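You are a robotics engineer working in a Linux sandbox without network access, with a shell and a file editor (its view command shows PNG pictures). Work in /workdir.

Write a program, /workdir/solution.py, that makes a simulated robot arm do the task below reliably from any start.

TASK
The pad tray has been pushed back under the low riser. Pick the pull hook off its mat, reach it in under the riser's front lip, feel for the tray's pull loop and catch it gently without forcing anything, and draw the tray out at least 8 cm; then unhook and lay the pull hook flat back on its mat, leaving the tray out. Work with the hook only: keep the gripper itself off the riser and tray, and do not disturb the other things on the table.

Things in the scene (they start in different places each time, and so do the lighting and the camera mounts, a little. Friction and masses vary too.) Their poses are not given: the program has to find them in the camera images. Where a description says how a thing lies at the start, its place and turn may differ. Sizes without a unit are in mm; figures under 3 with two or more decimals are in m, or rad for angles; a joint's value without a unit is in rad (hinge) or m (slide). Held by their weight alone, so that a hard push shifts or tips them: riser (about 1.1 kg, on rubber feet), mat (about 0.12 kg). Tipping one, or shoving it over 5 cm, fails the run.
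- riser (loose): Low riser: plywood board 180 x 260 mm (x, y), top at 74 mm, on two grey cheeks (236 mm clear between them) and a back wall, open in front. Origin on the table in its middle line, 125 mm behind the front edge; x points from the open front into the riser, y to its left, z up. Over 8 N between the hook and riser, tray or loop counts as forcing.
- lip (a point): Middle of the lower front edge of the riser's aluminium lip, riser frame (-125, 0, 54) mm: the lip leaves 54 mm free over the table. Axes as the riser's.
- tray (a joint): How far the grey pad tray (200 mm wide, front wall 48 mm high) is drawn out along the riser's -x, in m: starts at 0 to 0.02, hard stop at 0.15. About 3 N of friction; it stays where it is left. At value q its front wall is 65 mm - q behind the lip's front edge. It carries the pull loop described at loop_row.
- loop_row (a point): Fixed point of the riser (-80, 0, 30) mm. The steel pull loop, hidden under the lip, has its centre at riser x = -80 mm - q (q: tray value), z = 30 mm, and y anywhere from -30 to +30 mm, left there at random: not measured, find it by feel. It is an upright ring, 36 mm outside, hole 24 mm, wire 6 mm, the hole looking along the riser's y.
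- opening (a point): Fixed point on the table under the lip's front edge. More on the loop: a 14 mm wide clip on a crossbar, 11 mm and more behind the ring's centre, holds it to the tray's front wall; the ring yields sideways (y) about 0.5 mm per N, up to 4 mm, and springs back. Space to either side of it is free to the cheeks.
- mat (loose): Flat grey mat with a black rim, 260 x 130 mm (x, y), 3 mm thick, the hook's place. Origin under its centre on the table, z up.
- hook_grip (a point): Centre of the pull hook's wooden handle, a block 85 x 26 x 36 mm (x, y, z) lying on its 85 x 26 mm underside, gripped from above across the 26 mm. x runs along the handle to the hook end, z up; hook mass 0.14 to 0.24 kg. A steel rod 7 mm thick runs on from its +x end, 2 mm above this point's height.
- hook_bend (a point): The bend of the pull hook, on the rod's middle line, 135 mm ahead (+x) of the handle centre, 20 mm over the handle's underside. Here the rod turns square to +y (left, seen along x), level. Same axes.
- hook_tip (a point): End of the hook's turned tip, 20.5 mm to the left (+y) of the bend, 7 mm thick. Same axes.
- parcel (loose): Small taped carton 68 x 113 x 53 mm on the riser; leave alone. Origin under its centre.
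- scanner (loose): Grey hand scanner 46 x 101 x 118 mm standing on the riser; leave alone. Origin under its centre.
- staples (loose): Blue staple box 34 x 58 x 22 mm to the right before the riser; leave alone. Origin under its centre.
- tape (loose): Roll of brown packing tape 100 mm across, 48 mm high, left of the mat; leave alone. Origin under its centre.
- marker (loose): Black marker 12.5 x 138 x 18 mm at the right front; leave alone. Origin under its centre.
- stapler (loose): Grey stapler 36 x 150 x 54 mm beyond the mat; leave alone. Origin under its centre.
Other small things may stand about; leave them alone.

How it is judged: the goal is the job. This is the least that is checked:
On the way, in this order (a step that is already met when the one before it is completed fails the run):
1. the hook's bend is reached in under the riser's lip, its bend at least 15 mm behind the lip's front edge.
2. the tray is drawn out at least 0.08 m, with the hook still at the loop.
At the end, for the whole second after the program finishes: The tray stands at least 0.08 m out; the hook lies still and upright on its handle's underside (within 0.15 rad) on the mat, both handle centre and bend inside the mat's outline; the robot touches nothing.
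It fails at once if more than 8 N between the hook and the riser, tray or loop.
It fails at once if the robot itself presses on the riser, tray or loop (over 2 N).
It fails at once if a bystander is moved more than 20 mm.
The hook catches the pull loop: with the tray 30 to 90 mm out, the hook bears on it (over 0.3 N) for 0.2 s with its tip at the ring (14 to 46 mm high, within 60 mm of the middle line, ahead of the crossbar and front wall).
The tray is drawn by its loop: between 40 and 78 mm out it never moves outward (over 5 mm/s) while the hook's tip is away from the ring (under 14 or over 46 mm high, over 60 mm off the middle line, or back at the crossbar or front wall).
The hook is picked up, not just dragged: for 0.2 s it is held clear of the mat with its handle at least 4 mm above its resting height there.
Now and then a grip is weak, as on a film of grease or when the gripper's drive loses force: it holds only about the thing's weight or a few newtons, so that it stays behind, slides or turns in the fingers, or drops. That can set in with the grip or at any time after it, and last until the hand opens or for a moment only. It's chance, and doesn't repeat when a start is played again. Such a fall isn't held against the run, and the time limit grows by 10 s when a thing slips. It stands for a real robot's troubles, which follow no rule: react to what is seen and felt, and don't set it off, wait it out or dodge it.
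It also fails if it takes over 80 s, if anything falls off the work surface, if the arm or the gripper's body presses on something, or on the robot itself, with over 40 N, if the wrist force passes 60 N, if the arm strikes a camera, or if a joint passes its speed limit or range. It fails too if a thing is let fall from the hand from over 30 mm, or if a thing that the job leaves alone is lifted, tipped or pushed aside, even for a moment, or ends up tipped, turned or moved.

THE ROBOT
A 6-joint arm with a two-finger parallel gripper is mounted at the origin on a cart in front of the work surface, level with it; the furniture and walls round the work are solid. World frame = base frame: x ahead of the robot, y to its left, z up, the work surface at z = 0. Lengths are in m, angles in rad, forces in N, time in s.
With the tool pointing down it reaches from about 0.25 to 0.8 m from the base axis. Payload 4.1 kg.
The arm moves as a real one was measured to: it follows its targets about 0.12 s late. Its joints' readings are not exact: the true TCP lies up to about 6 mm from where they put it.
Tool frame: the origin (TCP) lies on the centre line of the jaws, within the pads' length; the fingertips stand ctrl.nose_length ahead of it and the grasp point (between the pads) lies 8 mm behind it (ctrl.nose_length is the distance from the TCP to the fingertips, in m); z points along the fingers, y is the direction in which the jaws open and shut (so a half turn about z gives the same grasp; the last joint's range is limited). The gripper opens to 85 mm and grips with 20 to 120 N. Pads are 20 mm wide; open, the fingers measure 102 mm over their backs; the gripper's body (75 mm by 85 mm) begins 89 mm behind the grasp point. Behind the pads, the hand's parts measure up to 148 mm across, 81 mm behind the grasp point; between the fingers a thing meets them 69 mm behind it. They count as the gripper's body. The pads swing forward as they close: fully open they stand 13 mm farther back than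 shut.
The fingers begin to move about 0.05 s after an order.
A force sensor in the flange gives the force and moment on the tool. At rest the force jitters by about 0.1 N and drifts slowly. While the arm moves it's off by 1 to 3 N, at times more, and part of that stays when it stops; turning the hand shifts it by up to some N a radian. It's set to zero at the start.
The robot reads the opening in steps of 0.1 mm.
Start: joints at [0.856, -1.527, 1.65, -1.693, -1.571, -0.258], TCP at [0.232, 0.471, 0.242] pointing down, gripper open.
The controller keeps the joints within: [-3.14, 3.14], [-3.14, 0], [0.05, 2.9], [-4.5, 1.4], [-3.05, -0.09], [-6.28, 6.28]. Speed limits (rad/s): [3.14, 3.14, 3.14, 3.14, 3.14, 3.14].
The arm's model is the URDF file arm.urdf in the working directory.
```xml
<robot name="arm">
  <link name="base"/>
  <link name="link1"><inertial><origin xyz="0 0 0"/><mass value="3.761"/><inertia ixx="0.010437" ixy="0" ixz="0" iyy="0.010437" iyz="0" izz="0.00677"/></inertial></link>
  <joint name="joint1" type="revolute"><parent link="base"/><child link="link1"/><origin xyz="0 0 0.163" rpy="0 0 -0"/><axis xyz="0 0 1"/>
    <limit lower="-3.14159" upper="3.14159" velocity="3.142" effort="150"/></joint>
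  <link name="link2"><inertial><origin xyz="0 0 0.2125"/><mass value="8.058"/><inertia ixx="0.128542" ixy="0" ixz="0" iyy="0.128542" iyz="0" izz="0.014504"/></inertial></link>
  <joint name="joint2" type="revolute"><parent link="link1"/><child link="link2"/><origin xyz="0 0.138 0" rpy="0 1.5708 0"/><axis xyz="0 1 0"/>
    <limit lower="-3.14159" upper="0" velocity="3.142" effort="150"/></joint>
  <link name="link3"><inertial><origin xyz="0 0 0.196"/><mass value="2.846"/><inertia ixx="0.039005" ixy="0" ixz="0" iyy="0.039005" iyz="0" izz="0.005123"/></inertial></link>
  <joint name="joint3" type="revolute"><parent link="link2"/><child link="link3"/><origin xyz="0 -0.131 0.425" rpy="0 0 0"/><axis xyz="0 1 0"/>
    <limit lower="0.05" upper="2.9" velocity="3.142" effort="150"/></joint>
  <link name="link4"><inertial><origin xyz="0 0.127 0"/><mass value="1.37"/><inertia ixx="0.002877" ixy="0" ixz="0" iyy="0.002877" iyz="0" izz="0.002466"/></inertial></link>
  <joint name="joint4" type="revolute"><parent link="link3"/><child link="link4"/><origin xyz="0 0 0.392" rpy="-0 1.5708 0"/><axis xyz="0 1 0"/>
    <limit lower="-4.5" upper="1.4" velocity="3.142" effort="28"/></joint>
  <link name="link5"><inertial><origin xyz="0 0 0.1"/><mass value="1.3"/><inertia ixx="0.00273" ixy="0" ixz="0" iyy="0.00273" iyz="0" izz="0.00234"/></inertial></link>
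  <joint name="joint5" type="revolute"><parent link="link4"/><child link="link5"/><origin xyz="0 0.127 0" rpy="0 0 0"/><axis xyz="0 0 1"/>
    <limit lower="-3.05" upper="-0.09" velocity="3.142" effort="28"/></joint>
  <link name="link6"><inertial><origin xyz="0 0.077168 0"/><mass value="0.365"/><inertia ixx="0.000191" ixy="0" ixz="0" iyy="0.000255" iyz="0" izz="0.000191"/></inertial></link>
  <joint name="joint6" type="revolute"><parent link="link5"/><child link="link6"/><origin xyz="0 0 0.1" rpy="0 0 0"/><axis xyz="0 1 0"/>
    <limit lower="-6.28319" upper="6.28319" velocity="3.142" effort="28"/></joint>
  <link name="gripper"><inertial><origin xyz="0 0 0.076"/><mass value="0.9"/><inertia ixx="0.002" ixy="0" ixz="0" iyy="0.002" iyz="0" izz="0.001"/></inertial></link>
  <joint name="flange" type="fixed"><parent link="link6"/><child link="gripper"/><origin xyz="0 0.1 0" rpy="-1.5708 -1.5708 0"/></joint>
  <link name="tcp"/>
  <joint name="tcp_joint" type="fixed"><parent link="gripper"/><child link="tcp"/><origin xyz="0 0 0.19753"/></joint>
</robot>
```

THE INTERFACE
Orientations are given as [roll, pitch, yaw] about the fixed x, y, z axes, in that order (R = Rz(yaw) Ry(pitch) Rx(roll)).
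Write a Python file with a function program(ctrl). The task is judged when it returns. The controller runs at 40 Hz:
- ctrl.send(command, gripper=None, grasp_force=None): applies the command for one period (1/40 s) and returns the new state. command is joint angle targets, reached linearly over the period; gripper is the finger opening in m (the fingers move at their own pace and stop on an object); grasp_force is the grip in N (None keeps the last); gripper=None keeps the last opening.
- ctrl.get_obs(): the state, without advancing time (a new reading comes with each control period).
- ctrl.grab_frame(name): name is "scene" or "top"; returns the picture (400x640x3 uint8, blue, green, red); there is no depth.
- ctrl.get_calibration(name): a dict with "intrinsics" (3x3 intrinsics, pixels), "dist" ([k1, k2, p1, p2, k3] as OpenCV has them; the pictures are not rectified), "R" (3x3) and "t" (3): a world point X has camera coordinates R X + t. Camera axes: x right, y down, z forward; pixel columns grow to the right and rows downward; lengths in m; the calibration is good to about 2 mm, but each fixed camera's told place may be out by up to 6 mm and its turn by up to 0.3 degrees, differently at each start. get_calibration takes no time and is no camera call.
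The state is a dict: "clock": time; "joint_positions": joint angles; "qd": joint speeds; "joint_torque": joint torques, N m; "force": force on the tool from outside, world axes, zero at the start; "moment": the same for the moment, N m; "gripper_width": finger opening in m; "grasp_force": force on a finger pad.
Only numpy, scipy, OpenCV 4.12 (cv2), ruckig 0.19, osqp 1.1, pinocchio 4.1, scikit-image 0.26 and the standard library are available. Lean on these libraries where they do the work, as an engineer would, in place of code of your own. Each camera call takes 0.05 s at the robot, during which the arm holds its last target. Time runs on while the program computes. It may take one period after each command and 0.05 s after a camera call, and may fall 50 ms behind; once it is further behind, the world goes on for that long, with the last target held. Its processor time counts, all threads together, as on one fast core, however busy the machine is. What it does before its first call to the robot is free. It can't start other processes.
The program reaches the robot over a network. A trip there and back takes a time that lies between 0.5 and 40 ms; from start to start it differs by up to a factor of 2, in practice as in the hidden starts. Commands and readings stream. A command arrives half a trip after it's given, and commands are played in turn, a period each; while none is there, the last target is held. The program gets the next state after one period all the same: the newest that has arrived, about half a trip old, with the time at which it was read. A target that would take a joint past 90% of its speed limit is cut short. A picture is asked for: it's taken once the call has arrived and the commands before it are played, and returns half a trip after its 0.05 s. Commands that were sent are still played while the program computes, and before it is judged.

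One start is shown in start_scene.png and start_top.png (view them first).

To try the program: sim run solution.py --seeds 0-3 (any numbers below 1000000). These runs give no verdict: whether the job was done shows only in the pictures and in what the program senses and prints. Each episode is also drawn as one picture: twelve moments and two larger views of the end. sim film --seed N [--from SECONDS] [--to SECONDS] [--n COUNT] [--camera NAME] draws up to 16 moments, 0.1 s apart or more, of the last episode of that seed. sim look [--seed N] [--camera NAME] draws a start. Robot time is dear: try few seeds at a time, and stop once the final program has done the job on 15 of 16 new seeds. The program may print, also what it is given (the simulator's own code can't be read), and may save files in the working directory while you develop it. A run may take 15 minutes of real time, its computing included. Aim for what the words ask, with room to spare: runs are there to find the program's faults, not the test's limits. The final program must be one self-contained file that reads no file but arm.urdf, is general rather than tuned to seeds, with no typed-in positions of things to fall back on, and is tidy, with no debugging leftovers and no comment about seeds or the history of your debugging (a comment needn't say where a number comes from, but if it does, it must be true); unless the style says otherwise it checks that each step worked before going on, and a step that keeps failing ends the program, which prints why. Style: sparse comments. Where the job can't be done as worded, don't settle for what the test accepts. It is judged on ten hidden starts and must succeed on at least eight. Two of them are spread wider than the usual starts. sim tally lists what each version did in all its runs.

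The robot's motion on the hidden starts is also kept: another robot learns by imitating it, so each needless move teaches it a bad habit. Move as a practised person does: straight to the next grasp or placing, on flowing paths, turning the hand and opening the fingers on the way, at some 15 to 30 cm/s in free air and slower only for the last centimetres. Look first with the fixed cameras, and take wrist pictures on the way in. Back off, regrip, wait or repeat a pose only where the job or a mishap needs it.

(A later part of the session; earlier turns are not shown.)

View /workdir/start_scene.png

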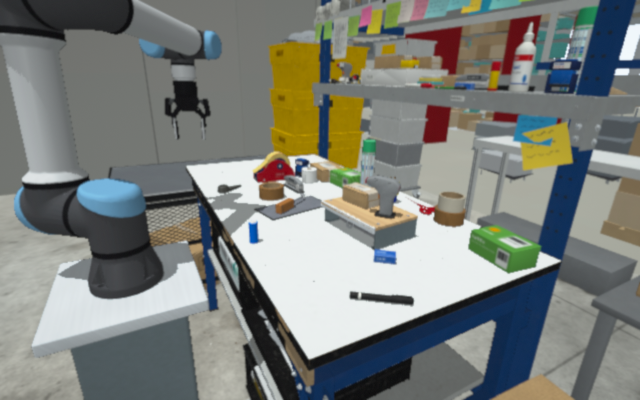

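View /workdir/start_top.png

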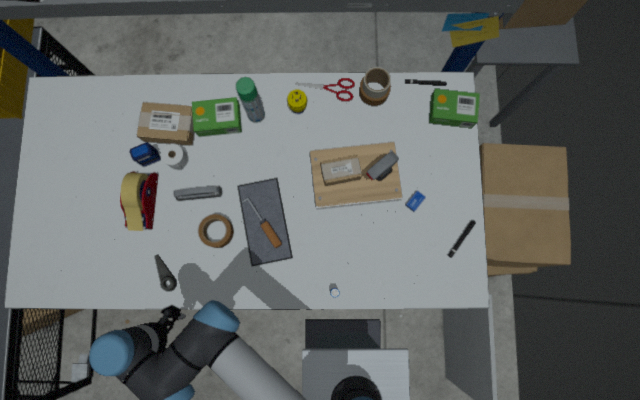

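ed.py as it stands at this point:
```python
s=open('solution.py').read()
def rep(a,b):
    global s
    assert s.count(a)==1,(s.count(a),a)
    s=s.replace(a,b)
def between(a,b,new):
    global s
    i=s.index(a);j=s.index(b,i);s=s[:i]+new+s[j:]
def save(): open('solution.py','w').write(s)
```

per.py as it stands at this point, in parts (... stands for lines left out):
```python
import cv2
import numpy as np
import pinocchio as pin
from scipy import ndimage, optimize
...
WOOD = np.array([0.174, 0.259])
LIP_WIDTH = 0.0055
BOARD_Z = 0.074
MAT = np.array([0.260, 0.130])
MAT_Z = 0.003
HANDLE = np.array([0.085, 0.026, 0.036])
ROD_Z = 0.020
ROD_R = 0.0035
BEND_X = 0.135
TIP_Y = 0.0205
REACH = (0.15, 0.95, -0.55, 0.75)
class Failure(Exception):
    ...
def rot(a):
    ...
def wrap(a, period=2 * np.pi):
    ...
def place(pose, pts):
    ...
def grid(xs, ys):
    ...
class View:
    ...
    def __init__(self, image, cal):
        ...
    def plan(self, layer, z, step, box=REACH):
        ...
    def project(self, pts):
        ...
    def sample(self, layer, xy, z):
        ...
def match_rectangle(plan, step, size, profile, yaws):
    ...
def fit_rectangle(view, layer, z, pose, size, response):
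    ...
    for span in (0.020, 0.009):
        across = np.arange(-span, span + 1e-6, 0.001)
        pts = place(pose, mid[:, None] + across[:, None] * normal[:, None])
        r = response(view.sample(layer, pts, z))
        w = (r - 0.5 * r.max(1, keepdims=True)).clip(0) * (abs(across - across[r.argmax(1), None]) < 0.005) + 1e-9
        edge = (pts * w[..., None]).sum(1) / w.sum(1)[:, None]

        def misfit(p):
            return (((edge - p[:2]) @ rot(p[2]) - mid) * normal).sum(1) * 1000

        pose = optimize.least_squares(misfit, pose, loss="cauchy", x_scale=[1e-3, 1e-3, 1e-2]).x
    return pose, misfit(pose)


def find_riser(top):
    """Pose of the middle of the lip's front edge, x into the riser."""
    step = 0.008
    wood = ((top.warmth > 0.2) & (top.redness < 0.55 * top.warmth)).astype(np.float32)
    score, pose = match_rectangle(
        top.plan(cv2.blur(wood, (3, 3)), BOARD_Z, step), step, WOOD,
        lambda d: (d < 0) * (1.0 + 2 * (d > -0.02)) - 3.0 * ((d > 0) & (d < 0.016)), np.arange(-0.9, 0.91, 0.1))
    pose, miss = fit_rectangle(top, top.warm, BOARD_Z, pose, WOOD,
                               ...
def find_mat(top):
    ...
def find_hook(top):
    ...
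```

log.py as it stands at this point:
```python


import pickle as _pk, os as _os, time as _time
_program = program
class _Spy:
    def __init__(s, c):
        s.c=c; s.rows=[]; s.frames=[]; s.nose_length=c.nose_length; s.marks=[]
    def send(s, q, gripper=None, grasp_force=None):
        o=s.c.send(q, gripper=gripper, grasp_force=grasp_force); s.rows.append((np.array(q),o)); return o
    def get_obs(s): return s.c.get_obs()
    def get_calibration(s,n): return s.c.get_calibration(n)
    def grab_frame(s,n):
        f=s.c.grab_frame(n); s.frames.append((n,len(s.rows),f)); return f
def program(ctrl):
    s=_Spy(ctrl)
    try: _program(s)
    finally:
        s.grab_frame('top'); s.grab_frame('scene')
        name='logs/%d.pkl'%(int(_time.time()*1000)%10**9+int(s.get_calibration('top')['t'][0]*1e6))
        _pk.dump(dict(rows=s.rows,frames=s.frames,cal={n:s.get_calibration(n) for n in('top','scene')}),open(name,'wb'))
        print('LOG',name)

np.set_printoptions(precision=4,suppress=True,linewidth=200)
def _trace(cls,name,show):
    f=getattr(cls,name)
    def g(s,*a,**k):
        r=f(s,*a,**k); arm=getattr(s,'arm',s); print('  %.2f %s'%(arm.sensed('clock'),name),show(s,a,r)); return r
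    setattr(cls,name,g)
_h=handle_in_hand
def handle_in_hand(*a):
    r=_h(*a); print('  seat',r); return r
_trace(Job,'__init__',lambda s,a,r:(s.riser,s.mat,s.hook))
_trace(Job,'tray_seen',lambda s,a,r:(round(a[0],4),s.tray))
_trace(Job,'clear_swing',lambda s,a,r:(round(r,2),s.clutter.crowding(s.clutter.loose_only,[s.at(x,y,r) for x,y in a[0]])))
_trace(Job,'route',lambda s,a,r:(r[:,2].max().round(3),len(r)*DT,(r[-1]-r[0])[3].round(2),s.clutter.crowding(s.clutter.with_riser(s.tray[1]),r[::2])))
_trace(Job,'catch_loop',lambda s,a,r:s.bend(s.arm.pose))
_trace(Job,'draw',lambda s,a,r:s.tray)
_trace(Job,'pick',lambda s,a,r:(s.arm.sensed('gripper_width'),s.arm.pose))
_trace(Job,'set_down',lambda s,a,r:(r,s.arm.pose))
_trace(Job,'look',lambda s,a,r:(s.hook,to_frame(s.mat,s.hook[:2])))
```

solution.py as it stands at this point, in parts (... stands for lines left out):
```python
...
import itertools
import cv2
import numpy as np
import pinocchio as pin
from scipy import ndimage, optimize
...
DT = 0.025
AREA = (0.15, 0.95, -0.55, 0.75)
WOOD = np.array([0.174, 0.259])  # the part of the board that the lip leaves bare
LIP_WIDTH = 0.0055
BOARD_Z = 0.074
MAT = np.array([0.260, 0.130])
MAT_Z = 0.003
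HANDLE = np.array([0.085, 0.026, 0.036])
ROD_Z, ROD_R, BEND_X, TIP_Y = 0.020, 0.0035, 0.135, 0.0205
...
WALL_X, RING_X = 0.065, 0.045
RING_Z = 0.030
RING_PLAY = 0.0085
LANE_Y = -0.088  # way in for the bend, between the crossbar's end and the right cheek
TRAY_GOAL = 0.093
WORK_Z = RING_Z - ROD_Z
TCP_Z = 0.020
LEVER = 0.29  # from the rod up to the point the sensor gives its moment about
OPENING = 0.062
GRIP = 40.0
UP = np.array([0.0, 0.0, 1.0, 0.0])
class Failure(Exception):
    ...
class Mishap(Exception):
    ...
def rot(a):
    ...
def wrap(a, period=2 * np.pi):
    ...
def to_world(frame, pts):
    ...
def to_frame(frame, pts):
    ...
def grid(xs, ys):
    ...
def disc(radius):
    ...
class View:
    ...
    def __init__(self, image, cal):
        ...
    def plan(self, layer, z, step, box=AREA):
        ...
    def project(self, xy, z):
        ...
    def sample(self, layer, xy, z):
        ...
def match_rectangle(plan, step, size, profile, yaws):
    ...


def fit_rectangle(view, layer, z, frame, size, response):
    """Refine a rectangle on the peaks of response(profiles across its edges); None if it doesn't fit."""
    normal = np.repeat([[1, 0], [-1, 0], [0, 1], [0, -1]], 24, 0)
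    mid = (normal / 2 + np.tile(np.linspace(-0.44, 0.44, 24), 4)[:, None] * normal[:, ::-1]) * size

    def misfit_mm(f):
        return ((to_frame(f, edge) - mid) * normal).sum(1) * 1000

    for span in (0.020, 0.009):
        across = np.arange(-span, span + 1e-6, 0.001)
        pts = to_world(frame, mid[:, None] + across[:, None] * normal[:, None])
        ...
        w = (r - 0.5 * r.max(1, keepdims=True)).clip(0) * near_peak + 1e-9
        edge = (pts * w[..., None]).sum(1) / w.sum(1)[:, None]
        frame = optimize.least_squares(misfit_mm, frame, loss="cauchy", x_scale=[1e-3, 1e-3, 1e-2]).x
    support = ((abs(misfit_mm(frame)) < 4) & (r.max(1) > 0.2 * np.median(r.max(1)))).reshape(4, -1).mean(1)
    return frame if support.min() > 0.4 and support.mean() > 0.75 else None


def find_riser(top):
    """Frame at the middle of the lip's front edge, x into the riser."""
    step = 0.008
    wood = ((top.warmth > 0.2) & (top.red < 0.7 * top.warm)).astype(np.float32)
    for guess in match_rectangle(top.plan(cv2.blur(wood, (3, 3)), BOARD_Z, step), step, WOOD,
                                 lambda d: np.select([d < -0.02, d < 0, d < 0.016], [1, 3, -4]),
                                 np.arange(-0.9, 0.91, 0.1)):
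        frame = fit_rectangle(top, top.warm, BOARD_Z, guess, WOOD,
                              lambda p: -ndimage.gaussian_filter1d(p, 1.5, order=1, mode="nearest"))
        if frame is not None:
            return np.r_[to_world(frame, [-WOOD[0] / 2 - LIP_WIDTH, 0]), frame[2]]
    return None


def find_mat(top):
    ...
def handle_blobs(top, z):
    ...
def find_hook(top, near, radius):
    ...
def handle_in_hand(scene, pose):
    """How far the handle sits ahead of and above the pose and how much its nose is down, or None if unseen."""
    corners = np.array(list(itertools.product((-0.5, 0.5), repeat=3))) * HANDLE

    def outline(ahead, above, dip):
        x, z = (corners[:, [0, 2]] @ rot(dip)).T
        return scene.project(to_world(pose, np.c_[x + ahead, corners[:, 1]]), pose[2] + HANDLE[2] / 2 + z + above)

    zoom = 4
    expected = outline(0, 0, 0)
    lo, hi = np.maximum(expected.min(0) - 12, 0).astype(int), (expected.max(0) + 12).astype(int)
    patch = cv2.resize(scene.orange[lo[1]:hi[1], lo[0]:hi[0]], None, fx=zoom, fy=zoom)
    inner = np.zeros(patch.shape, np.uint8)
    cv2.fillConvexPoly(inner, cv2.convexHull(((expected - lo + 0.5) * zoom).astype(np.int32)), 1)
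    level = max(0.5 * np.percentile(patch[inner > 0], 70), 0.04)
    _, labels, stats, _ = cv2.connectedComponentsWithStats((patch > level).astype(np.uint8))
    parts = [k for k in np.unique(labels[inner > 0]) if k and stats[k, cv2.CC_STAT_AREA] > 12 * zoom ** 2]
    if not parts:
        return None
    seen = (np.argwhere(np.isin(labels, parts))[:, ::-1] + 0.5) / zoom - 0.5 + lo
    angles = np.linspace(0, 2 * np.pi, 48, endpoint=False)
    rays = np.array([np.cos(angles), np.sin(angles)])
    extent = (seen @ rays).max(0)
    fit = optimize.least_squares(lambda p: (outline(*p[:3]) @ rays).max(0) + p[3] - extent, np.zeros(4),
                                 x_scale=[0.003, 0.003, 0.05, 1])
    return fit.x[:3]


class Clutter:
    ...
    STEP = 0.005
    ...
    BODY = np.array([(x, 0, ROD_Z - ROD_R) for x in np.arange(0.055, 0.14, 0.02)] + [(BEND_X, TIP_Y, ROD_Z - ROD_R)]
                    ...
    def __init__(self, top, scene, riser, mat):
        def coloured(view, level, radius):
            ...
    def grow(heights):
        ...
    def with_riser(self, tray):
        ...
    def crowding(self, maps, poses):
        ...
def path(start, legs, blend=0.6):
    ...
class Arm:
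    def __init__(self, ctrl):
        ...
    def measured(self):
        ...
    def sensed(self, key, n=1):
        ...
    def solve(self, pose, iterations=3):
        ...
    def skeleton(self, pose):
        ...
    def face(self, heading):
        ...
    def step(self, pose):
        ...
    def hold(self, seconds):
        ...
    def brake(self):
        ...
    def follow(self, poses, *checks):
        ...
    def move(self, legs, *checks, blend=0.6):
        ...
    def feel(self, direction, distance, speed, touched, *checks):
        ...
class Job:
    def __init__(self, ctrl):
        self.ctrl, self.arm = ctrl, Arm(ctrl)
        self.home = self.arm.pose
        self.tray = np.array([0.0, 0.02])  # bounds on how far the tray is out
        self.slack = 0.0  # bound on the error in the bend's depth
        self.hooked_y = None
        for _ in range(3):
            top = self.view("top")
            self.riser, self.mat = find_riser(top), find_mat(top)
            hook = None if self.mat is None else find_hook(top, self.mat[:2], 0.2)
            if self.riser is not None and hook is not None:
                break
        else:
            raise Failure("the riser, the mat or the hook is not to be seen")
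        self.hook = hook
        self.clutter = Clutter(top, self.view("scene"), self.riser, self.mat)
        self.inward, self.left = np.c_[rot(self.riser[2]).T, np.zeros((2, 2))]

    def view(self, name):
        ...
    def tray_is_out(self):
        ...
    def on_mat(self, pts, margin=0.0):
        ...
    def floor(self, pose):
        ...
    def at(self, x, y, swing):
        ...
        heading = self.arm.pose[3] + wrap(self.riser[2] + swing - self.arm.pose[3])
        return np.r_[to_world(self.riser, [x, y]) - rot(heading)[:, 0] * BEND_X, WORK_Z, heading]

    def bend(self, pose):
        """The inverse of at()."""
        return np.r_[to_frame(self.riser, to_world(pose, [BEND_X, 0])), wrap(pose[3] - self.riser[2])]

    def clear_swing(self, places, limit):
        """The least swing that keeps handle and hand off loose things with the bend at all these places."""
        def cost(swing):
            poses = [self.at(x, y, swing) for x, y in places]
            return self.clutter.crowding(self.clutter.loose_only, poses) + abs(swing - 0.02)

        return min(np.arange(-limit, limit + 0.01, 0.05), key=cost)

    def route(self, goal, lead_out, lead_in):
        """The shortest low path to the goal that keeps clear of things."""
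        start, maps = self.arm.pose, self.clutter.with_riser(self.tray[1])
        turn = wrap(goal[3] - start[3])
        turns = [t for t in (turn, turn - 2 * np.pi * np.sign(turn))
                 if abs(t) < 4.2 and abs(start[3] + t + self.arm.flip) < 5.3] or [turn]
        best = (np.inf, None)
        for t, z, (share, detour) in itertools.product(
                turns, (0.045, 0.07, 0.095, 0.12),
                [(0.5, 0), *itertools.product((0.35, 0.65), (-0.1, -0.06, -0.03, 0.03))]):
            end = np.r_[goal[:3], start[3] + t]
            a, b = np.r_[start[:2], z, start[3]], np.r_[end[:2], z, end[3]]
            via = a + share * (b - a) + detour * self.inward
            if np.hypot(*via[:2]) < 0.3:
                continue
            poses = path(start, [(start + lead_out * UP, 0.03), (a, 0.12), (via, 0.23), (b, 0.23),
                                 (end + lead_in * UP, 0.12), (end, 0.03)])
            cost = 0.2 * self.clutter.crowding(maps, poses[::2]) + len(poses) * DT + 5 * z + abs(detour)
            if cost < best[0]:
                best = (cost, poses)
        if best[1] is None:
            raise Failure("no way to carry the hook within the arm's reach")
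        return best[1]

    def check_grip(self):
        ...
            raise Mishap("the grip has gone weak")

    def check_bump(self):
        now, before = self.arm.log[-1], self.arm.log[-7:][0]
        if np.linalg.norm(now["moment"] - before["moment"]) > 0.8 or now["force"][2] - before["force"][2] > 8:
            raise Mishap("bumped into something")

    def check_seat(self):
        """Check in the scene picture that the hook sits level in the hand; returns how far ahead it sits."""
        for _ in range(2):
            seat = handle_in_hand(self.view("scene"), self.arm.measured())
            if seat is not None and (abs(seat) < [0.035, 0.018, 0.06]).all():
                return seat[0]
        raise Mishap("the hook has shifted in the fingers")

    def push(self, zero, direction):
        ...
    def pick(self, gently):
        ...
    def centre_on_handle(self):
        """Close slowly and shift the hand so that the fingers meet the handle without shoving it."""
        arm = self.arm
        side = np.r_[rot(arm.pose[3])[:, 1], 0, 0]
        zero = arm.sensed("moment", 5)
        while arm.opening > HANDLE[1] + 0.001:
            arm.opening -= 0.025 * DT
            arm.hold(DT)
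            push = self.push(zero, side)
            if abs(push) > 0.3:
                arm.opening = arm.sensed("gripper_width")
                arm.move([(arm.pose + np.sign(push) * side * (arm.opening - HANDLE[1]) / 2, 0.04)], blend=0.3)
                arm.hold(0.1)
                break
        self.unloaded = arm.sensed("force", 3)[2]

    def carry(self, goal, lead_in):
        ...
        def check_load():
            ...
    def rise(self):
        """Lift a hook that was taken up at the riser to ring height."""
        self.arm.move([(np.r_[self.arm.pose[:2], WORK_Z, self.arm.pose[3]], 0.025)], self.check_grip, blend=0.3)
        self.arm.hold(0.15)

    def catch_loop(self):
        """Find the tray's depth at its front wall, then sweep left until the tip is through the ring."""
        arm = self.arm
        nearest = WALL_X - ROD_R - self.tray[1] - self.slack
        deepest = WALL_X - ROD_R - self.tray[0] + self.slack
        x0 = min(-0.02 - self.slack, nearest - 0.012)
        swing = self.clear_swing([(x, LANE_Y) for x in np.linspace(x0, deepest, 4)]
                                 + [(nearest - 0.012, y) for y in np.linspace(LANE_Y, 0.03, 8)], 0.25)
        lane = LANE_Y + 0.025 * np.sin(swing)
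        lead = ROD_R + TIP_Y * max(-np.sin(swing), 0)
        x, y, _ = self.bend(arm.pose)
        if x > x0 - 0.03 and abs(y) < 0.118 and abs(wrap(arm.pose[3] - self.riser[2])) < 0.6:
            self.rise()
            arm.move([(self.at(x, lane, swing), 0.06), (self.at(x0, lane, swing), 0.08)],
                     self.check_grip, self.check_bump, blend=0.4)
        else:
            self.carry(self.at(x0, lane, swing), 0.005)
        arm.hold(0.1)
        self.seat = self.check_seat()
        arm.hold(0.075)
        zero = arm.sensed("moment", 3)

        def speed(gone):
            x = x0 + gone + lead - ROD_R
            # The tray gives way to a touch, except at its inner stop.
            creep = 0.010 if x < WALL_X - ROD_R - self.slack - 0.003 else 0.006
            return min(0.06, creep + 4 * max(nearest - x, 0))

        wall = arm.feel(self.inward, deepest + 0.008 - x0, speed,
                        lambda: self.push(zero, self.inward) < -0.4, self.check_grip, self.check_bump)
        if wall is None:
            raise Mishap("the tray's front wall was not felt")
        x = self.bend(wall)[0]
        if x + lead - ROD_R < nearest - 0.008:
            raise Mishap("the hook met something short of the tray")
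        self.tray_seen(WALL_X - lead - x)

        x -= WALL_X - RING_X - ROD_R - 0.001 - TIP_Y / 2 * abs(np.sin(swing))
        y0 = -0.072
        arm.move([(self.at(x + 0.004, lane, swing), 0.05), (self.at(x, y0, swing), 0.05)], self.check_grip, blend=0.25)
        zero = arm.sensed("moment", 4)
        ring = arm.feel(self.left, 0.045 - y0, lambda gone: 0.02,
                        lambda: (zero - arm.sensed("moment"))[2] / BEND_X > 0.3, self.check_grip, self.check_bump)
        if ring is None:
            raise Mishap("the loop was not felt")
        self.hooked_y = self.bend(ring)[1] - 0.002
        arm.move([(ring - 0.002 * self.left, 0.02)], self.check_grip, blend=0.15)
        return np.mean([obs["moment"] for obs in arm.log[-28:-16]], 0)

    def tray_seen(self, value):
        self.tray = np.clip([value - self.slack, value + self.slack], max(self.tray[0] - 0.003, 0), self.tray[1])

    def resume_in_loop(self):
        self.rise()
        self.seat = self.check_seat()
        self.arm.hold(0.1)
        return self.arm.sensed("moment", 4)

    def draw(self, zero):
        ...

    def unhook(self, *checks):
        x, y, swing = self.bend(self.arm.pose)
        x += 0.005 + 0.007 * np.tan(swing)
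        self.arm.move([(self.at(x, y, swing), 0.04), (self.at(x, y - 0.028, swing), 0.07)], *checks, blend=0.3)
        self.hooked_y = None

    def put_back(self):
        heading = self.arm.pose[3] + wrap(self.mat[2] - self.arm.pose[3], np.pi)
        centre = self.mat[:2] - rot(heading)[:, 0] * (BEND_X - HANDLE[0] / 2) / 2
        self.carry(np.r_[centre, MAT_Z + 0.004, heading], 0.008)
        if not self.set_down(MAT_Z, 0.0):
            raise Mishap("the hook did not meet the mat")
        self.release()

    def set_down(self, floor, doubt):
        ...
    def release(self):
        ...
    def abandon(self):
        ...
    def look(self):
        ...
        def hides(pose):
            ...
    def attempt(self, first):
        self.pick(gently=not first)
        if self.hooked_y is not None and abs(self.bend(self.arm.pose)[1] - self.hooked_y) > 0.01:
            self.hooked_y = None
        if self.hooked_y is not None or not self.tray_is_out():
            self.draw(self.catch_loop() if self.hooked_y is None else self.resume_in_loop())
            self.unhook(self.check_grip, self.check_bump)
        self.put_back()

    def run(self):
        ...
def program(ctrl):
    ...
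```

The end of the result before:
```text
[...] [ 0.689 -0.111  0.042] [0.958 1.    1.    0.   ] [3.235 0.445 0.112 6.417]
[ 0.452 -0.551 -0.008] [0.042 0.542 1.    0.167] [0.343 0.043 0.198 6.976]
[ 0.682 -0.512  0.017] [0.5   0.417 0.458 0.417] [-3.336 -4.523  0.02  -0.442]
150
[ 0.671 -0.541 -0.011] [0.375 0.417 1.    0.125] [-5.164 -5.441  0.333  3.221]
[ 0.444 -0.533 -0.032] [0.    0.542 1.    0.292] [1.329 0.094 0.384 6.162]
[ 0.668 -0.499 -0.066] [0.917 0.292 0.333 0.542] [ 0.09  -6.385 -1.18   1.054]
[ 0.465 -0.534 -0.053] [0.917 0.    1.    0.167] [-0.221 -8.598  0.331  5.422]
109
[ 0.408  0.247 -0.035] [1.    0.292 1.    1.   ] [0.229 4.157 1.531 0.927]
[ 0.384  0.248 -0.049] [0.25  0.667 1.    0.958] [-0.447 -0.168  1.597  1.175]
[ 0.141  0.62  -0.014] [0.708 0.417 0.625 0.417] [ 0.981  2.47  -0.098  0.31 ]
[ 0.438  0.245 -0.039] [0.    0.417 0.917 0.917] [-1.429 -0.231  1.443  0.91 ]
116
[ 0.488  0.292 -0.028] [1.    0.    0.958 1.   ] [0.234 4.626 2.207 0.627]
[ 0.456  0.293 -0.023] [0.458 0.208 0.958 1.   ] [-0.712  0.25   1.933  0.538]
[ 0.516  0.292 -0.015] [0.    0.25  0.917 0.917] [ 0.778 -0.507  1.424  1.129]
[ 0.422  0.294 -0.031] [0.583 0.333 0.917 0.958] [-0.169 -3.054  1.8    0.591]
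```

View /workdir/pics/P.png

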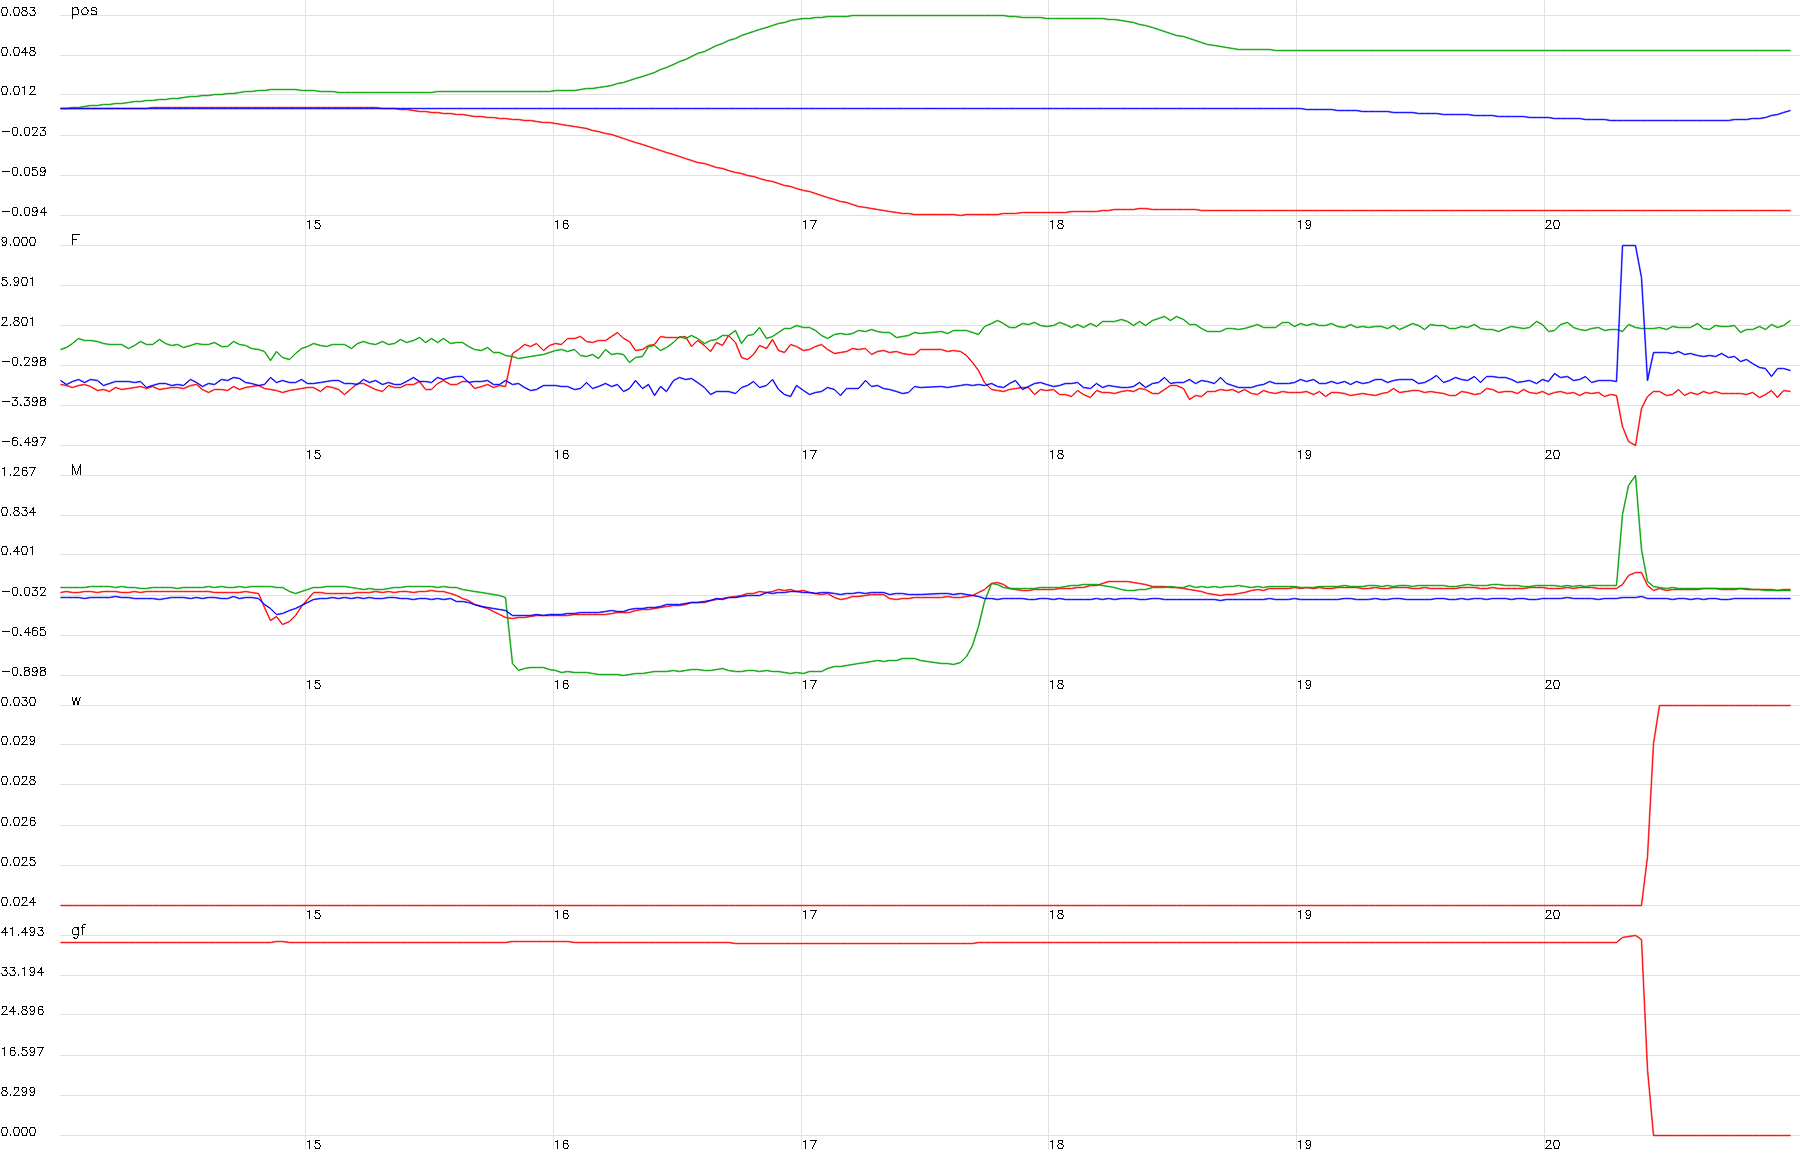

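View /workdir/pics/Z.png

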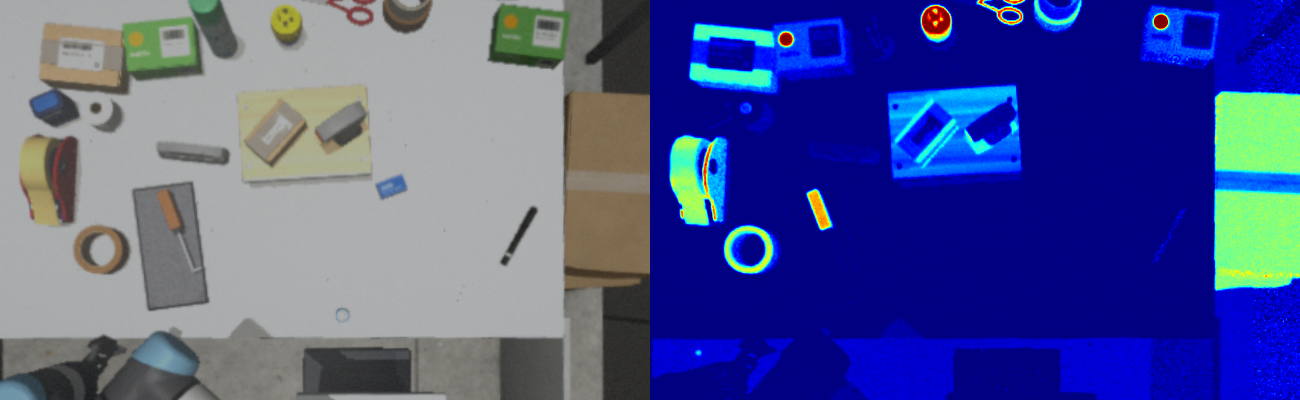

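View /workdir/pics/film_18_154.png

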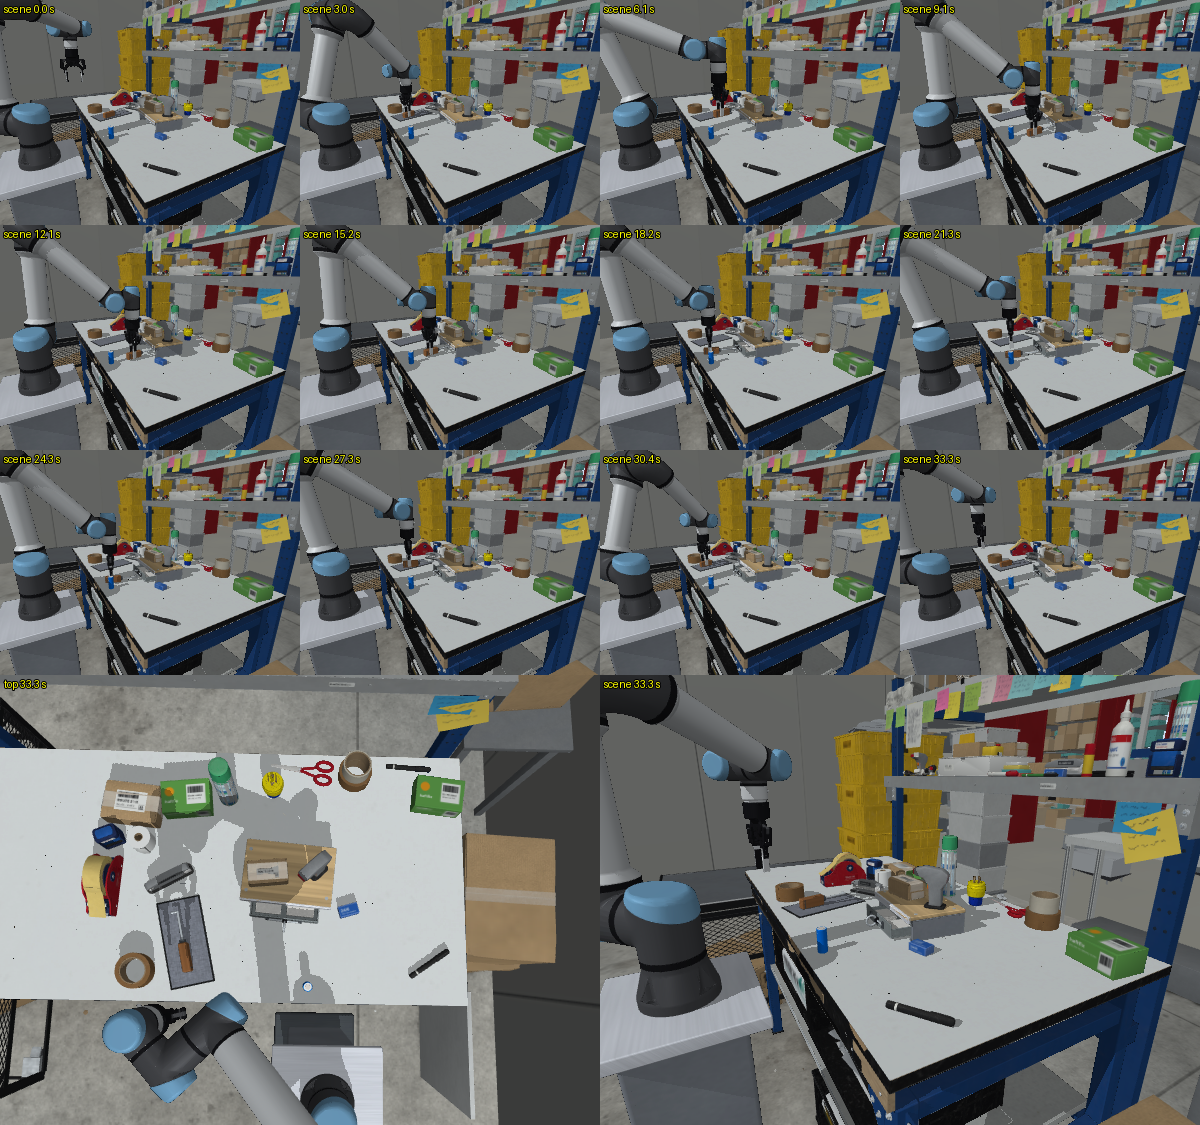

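```bash
cd /workdir; python3 - <<'E'
from ed import *
between("    def misfit_mm(f):","def find_riser",'''    def misfit_mm(p):
        return ((to_frame(p[:3], edge) - mid * p[3]) * normal).sum(1) * 1000

    scale = 1.0
    for span in (0.020, 0.009):
        across = np.arange(-span, span + 1e-6, 0.001)
        pts = to_world(frame, mid[:, None] + across[:, None] * normal[:, None])
        r = response(view.sample(layer, pts, z))
        near_peak = abs(across - across[r.argmax(1), None]) < 0.005
        w = (r - 0.5 * r.max(1, keepdims=True)).clip(0) * near_peak + 1e-9
        edge = (pts * w[..., None]).sum(1) / w.sum(1)[:, None]
        fit = optimize.least_squares(misfit_mm, np.r_[frame, 1.0], loss="cauchy", x_scale=[1e-3, 1e-3, 1e-2, 1e-2])
        frame, scale = fit.x[:3], fit.x[3]
    support = ((abs(fit.fun) < 3) & (r.max(1) > 0.2 * np.median(r.max(1)))).reshape(4, -1).mean(1)
    return frame if support.min() > 0.3 and support.mean() > 0.75 and abs(scale - 1) < 0.04 else None


''')
rep("    scale = 1.0\n","")
rep("""    wood = ((top.warmth > 0.2) & (top.red < 0.7 * top.warm)).astype(np.float32)
""","""    table = (abs(top.warmth) < 0.06) & (top.grey > 0.45)
    wood = ((top.warmth > 0.1) & (top.grey > 0.45) & (top.red < 0.7 * top.warm)).astype(np.float32) - table
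""")
rep("[1, 3, -4]","[0.3, 3, -3]")
rep("""    fit = optimize.least_squares(lambda p: (outline(*p[:3]) @ rays).max(0) + p[3] - extent, np.zeros(4),
                                 x_scale=[0.003, 0.003, 0.05, 1])
    return fit.x[:3]
""","""
    def misfit(p):
        short = (outline(*p[:3]) @ rays).max(0) + p[3] - extent
        # Where the handle looks too small, something may stand in front of it.
        return np.r_[np.where(short > 0, 0.8 * np.tanh(short / 0.8), short), 3 * p[3]]

    starts = ([ahead, 0, 0, 0] for ahead in (-0.015, 0, 0.015))
    fits = [optimize.least_squares(misfit, p, x_scale=[0.003, 0.003, 0.05, 1], ftol=1e-3) for p in starts]
    return min(fits, key=lambda fit: fit.cost).x[:3]
""")
between("    def clear_swing","    def route",'''    def clear_swing(self, poses_with, limit):
        """The least swing whose poses keep handle and hand off loose things."""
        return min(np.arange(-limit, limit + 0.01, 0.05),
                   key=lambda swing: self.clutter.crowding(self.clutter.loose_only, poses_with(swing)) + abs(swing - 0.02))

''')
between("        swing = self.clear_swing([(x, LANE_Y)","        lane = LANE_Y",'''        places = [(x, LANE_Y) for x in np.linspace(x0, deepest, 4)]
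        places += [(nearest - 0.012, y) for y in np.linspace(LANE_Y, 0.03, 8)]
        swing = self.clear_swing(lambda s: [self.at(x, y, s) for x, y in places], 0.25)
''')
between("    def check_seat","    def push",'''    def check_seat(self, level):
        """How far ahead the hook sits in the hand, from the scene picture; it must sit level there if asked."""
        for _ in range(2):
            seat = handle_in_hand(self.view("scene"), self.arm.measured())
            if seat is not None and (not level or (abs(seat) < [0.03, 0.018, 0.07]).all()):
                return seat[0]
        raise Mishap("the hook has shifted in the fingers")

    def check_gentle(self):
        if np.hypot(self.push(self.zero, self.inward), self.push(self.zero, self.left)) > 6.3:
            self.arm.step(self.arm.measured())
            self.arm.rate = np.zeros(4)
            raise Mishap("the hook meets too much resistance")

''')
rep("""        arm.hold(0.1)
        self.seat = self.check_seat()
        arm.hold(0.075)
        zero = arm.sensed("moment", 3)
""","""        self.settle(level=True)
""")
rep("lambda: self.push(zero, self.inward) < -0.4, self.check_grip, self.check_bump)","lambda: self.push(self.zero, self.inward) < -0.4, *self.feeling)")
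rep("""(self.at(x, y0, swing), 0.05)], self.check_grip, blend=0.25)""","""(self.at(x, y0, swing), 0.05)], *self.feeling, blend=0.25)""")
rep("> 0.3, self.check_grip, self.check_bump)","> 0.3, *self.feeling)")
rep("""        arm.move([(ring - 0.002 * self.left, 0.02)], self.check_grip, blend=0.15)
        return np.mean([obs["moment"] for obs in arm.log[-28:-16]], 0)
""","""        arm.move([(ring - 0.002 * self.left, 0.02)], *self.feeling, blend=0.15)
""")
between("    def resume_in_loop","    def put_back",'''    def draw(self):
        arm = self.arm
        x0, y, swing0 = self.bend(arm.pose)
        far = RING_X - RING_PLAY - TRAY_GOAL - min(2 * self.slack, 0.02)

        def pose_at(x, swing):
            u = np.clip((x0 - 0.01 - x) / max(0.7 * (x0 - far), 0.05), 0, 1)
            return self.at(x, y, swing0 + (swing - swing0) * u * u * (3 - 2 * u))

        swing = self.clear_swing(lambda s: [pose_at(x, s) for x in np.linspace(x0, far, 12)]
                                 + [pose_at(far, s) - d * self.left for d in (0.01, 0.02, 0.028)], 0.45)
        x, v, end, caught_at, idle = x0, 0.0, -np.inf, None, 0
        while x > end:
            v = min(0.02 if caught_at is None else np.sqrt(0.3 * (x - end)) + 0.002, 0.07, v + 0.12 * DT)
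            x = max(x - v * DT, end)
            arm.follow([pose_at(x, swing)], *self.feeling)
            pull = self.push(self.zero, self.inward)
            if caught_at is not None:
                self.tray[1] = before[1] + caught_at - x
                idle = idle + 1 if pull < 0.4 else 0
                if idle > 12:
                    raise Mishap("the hook is no longer pulling the tray")
            elif pull > 0.8:
                caught_at = self.bend(arm.measured())[0]
                self.tray_seen(RING_X - RING_PLAY - caught_at)
                before = self.tray.copy()
                end = min(caught_at - (TRAY_GOAL - before[0]), x - 0.004)
            elif x0 - x > 0.026:
                raise Mishap("the tip missed the ring")
        arm.hold(0.05)
        slid = max(self.check_seat(level=False) - self.seat, 0)
        self.tray[0] = max(before[0] + caught_at - end - slid, before[0])
        if not self.tray_is_out():
            raise Mishap("the hook slid in the fingers")

    def unhook(self, *checks):
        x, y, swing = self.bend(self.arm.pose)
        x += 0.005 + 0.007 * np.tan(swing)
        self.arm.move([(self.at(x, y, swing), 0.04), (self.at(x, y - 0.028, swing), 0.07)], *checks, blend=0.3)
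        self.hooked_y = None

''')
rep("""        self.arm.hold(0.15)

    def catch_loop""","""        self.arm.hold(0.15)

    def settle(self, level):
        \"\"\"Note how the hook sits in the hand and what the sensor reads with nothing touching it.\"\"\"
        self.arm.hold(0.1)
        self.seat = self.check_seat(level)
        self.arm.hold(0.075)
        self.zero = self.arm.sensed("moment", 3)

    def catch_loop""")
rep("""            self.draw(self.catch_loop() if self.hooked_y is None else self.resume_in_loop())
            self.unhook(self.check_grip, self.check_bump)
""","""            if self.hooked_y is None:
                self.catch_loop()
            else:
                self.rise()
                self.settle(level=False)
            self.draw()
            self.unhook(*self.feeling)
""")
rep("        self.hooked_y = None\n        for _","        self.hooked_y = None  # the bend's y while the tip is in the ring\n        self.feeling = (self.check_grip, self.check_gentle)\n        for _")
rep("(a, 0.12), (via","(a, 0.15), (via");rep("(end + lead_in * UP, 0.12)","(end + lead_in * UP, 0.14)")
save()
t=open('log.py').read().replace("[s.at(x,y,r) for x,y in a[0]]","a[0](r)");open('log.py','w').write(t)
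E
python3 t3.py; cat solution.py log.py > dev.py; for s in 169 150 102 130; do sim run dev.py --seeds $s-$s; done
```

```text
[ 0.     0.521 -0.161 -0.183  0.406  0.196 -0.328  0.363  0.199 -3.127] [0.    0.675 0.136 0.131 0.584 0.463 0.283 0.591 0.478 3.122]
0 0.10000000000000002 26 0.0819478629999999
1 0.09000000000000001 28 0.0815197319999994
2 0.08000000000000002 27 0.07992152000000097
3 0.08000000000000002 25 0.07619040600000027
4 0.08000000000000002 26 0.08035972200000074
5 0.08000000000000002 26 0.07662657000000017
6 0.09000000000000001 26 0.08196016400000161
7 0.08000000000000002 28 0.07687235000000037
8 0.08000000000000002 28 0.07684736999999942
9 0.08000000000000002 27 0.07856150099999937
10 0.10000000000000002 26 0.07640461899999984
11 0.08000000000000002 25 0.07726208800000123
[-0.005  0.006  0.086] 0.024306477999999743
[-0.006  0.005  0.074] 0.02034985500000097
[-0.005  0.006  0.083] 0.024540188999999657
seed 169: ran (29.39 s, 0.06 s of it while the program computed)
  peaks (forces smoothed over 0.04 s; joint_speed as a share of its limit): {'wrist_N': 10.29, 'joint_speed': 0.59}
  printed:
      0.00 __init__ (array([0.5928, 0.1345, 0.0592]), array([0.461 , 0.426 , 0.1304]), array([ 0.5357,  0.4237, -2.7632]))
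      3.33 pick (np.float64(0.02407), array([ 0.5357,  0.4237,  0.003 , -2.7632]))
      3.33 clear_swing (np.float64(-0.0), np.int64(0))
      3.33 route (np.float64(0.045), 3.5, np.float64(2.82), np.int64(0))
      seat [-0.0001 -0.0007  0.0417]
      14.78 tray_seen (np.float64(-0.0004), array([0.  , 0.02]))
      18.85 catch_loop [ 0.0464 -0.0182  0.    ]
      18.85 clear_swing (np.float64(-0.2), np.int64(0))
      19.50 tray_seen (np.float64(-0.0006), array([0.  , 0.02]))
      seat [-0.0025  0.0021  0.0913]
      21.15 draw [0.093 0.113]
      22.01 route (np.float64(0.07), 3.0500000000000003, np.float64(0.27), np.int64(400))
      25.88 set_down (True, array([0.4151, 0.42  , 0.0038, 0.1304]))
      27.91 look (array([0.405 , 0.4225, 0.1361]), array([-0.056 ,  0.0039]))
    done: tray 93 to 113 mm out, hook on its mat
    LOG logs/221518526.pkl
seed 169 drawn, picture: /workdir/pics/film_19_169.png
1 run
seed 150: ran (61.83 s, 0.12 s of it while the program computed)
  peaks (forces smoothed over 0.04 s; joint_speed as a share of its limit): {'wrist_N': 11.22, 'joint_speed': 0.55}
  printed:
      0.00 __init__ (array([ 0.6066, -0.007 , -0.0525]), array([ 0.5034,  0.392 , -0.2385]), array([ 0.4583,  0.3997, -0.4834]))
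      3.23 pick (np.float64(0.02407), array([ 0.4583,  0.3997,  0.003 , -0.4834]))
      3.23 clear_swing (np.float64(-0.0), np.int64(0))
      3.23 route (np.float64(0.045), 3.6, np.float64(0.43), np.int64(0))
      seat [0.0052 0.0024 0.0777]
      seat [0.0052 0.0024 0.0783]
    6.9 s: the hook has shifted in the fingers
      8.78 set_down (True, array([ 0.4384, -0.0863,  0.0002, -0.0525]))
      10.68 look (array([ 0.4339, -0.0899, -0.0502]), array([ 0.0464, -0.4846]))
      14.27 pick (np.float64(0.02407), array([ 0.4339, -0.0899,  0.    , -0.0502]))
      14.27 clear_swing (np.float64(-0.0), np.int64(0))
      seat [0.0094 0.0011 0.0764]
      seat [0.0094 0.0011 0.0773]
    15.8 s: the hook has shifted in the fingers
      17.59 set_down (True, array([ 0.4422, -0.0865,  0.0006, -0.0525]))
      19.49 look (array([ 0.4422, -0.0902, -0.0475]), array([ 0.0545, -0.483 ]))
      23.08 pick (np.float64(0.02407), array([ 0.4422, -0.0902,  0.    , -0.0475]))
      23.08 clear_swing (np.float64(-0.0), np.int64(0))
      seat [ 0.009  -0.0021  0.0477]
      27.18 tray_seen (np.float64(0.0161), array([0.011, 0.02 ]))
      31.90 catch_loop [ 0.0299 -0.0053  0.    ]
      31.90 clear_swing (np.float64(-0.0), np.int64(0))
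    33.3 s: the tip missed the ring
      34.83 set_down (True, array([ 0.4782, -0.0336,  0.0082, -0.0525]))
      36.70 look (array([ 0.4777, -0.0376, -0.054 ]), array([ 0.0765, -0.4234]))
      40.28 pick (np.float64(0.02407), array([ 0.4777, -0.0376,  0.    , -0.054 ]))
      40.28 clear_swing (np.float64(-0.0), np.int64(0))
      seat [0.0085 0.0014 0.0457]
      45.54 tray_seen (np.float64(0.0164), array([0.0114, 0.02  ]))
      51.04 catch_loop [0.0296 0.0103 0.    ]
      51.04 clear_swing (np.float64(-0.0), np.int64(0))
      51.69 tray_seen (np.float64(0.0163), array([0.0113, 0.02  ]))
      seat [0.001  0.006  0.0405]
      53.19 draw [0.093  0.1017]
      54.08 route (np.float64(0.07), 3.5, np.float64(-0.19), np.int64(400))
      58.27 set_down (True, array([ 0.4584,  0.4029,  0.0045, -0.2385]))
      60.30 look (array([ 0.4591,  0.3958, -0.2387]), array([-0.044 , -0.0067]))
    done: tray 93 to 102 mm out, hook on its mat
    LOG logs/221655788.pkl
seed 150 drawn, picture: /workdir/pics/film_20_150.png
1 run
seed 102: ran (25.95 s, 0.07 s of it while the program computed)
  peaks (forces smoothed over 0.04 s; joint_speed as a share of its limit): {'wrist_N': 9.53, 'joint_speed': 0.24}
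  printed:
      0.00 __init__ (array([ 0.5513, -0.0053, -0.0638]), array([0.4542, 0.3036, 0.0403]), array([ 0.3792,  0.2961, -0.0958]))
      3.12 pick (np.float64(0.02407), array([ 0.3792,  0.2961,  0.003 , -0.0958]))
      3.12 clear_swing (np.float64(-0.0), np.int64(0))
      3.12 route (np.float64(0.12), 4.175, np.float64(0.03), np.int64(0))
      seat [-0.0034 -0.002   0.005 ]
      10.11 tray_seen (np.float64(0.0159), array([0.0106, 0.02  ]))
      14.53 catch_loop [ 0.0301 -0.0114  0.    ]
      14.53 clear_swing (np.float64(0.2), np.int64(0))
      15.18 tray_seen (np.float64(0.0156), array([0.0103, 0.02  ]))
      seat [-0.012   0.0061  0.1089]
      16.68 draw [0.093  0.1027]
      17.62 route (np.float64(0.12), 3.95, np.float64(-0.1), np.int64(400))
      22.43 set_down (True, array([0.408 , 0.3017, 0.0037, 0.0403]))
      24.45 look (array([0.4087, 0.3057, 0.0516]), array([-0.0454,  0.0039]))
    done: tray 93 to 103 mm out, hook on its mat
    LOG logs/221749054.pkl
seed 102 drawn, picture: /workdir/pics/film_21_102.png
1 run
seed 130: ran (27.85 s, 0.07 s of it while the program computed)
  peaks (forces smoothed over 0.04 s; joint_speed as a share of its limit): {'wrist_N': 9.65, 'joint_speed': 0.36}
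  printed:
      0.00 __init__ (array([ 0.555 ,  0.0778, -0.0307]), array([0.4237, 0.2951, 0.0011]), array([0.4635, 0.2775, 2.7704]))
      3.33 pick (np.float64(0.02407), array([0.4635, 0.2775, 0.003 , 2.7704]))
      3.33 clear_swing (np.float64(-0.0), np.int64(0))
      3.33 route (np.float64(0.045), 3.5, np.float64(-2.8), np.int64(0))
      seat [-0.0139  0.0028  0.0258]
      13.72 tray_seen (np.float64(0.0059), array([0.  , 0.02]))
      17.02 catch_loop [ 0.0401 -0.0338  0.    ]
      17.02 clear_swing (np.float64(0.45), np.int64(10))
      17.68 tray_seen (np.float64(0.0057), array([0.  , 0.02]))
      seat [-0.0119  0.0022  0.1129]
      19.32 draw [0.0909 0.113 ]
      20.32 route (np.float64(0.07), 3.1500000000000004, np.float64(-0.42), np.int64(130))
      24.34 set_down (True, array([0.3775, 0.295 , 0.0036, 0.0011]))
      26.37 look (array([0.3701, 0.2997, 0.0103]), array([-0.0536,  0.0046]))
    done: tray 91 to 113 mm out, hook on its mat
    LOG logs/221769121.pkl
seed 130 drawn, picture: /workdir/pics/film_22_130.png
1 run
```

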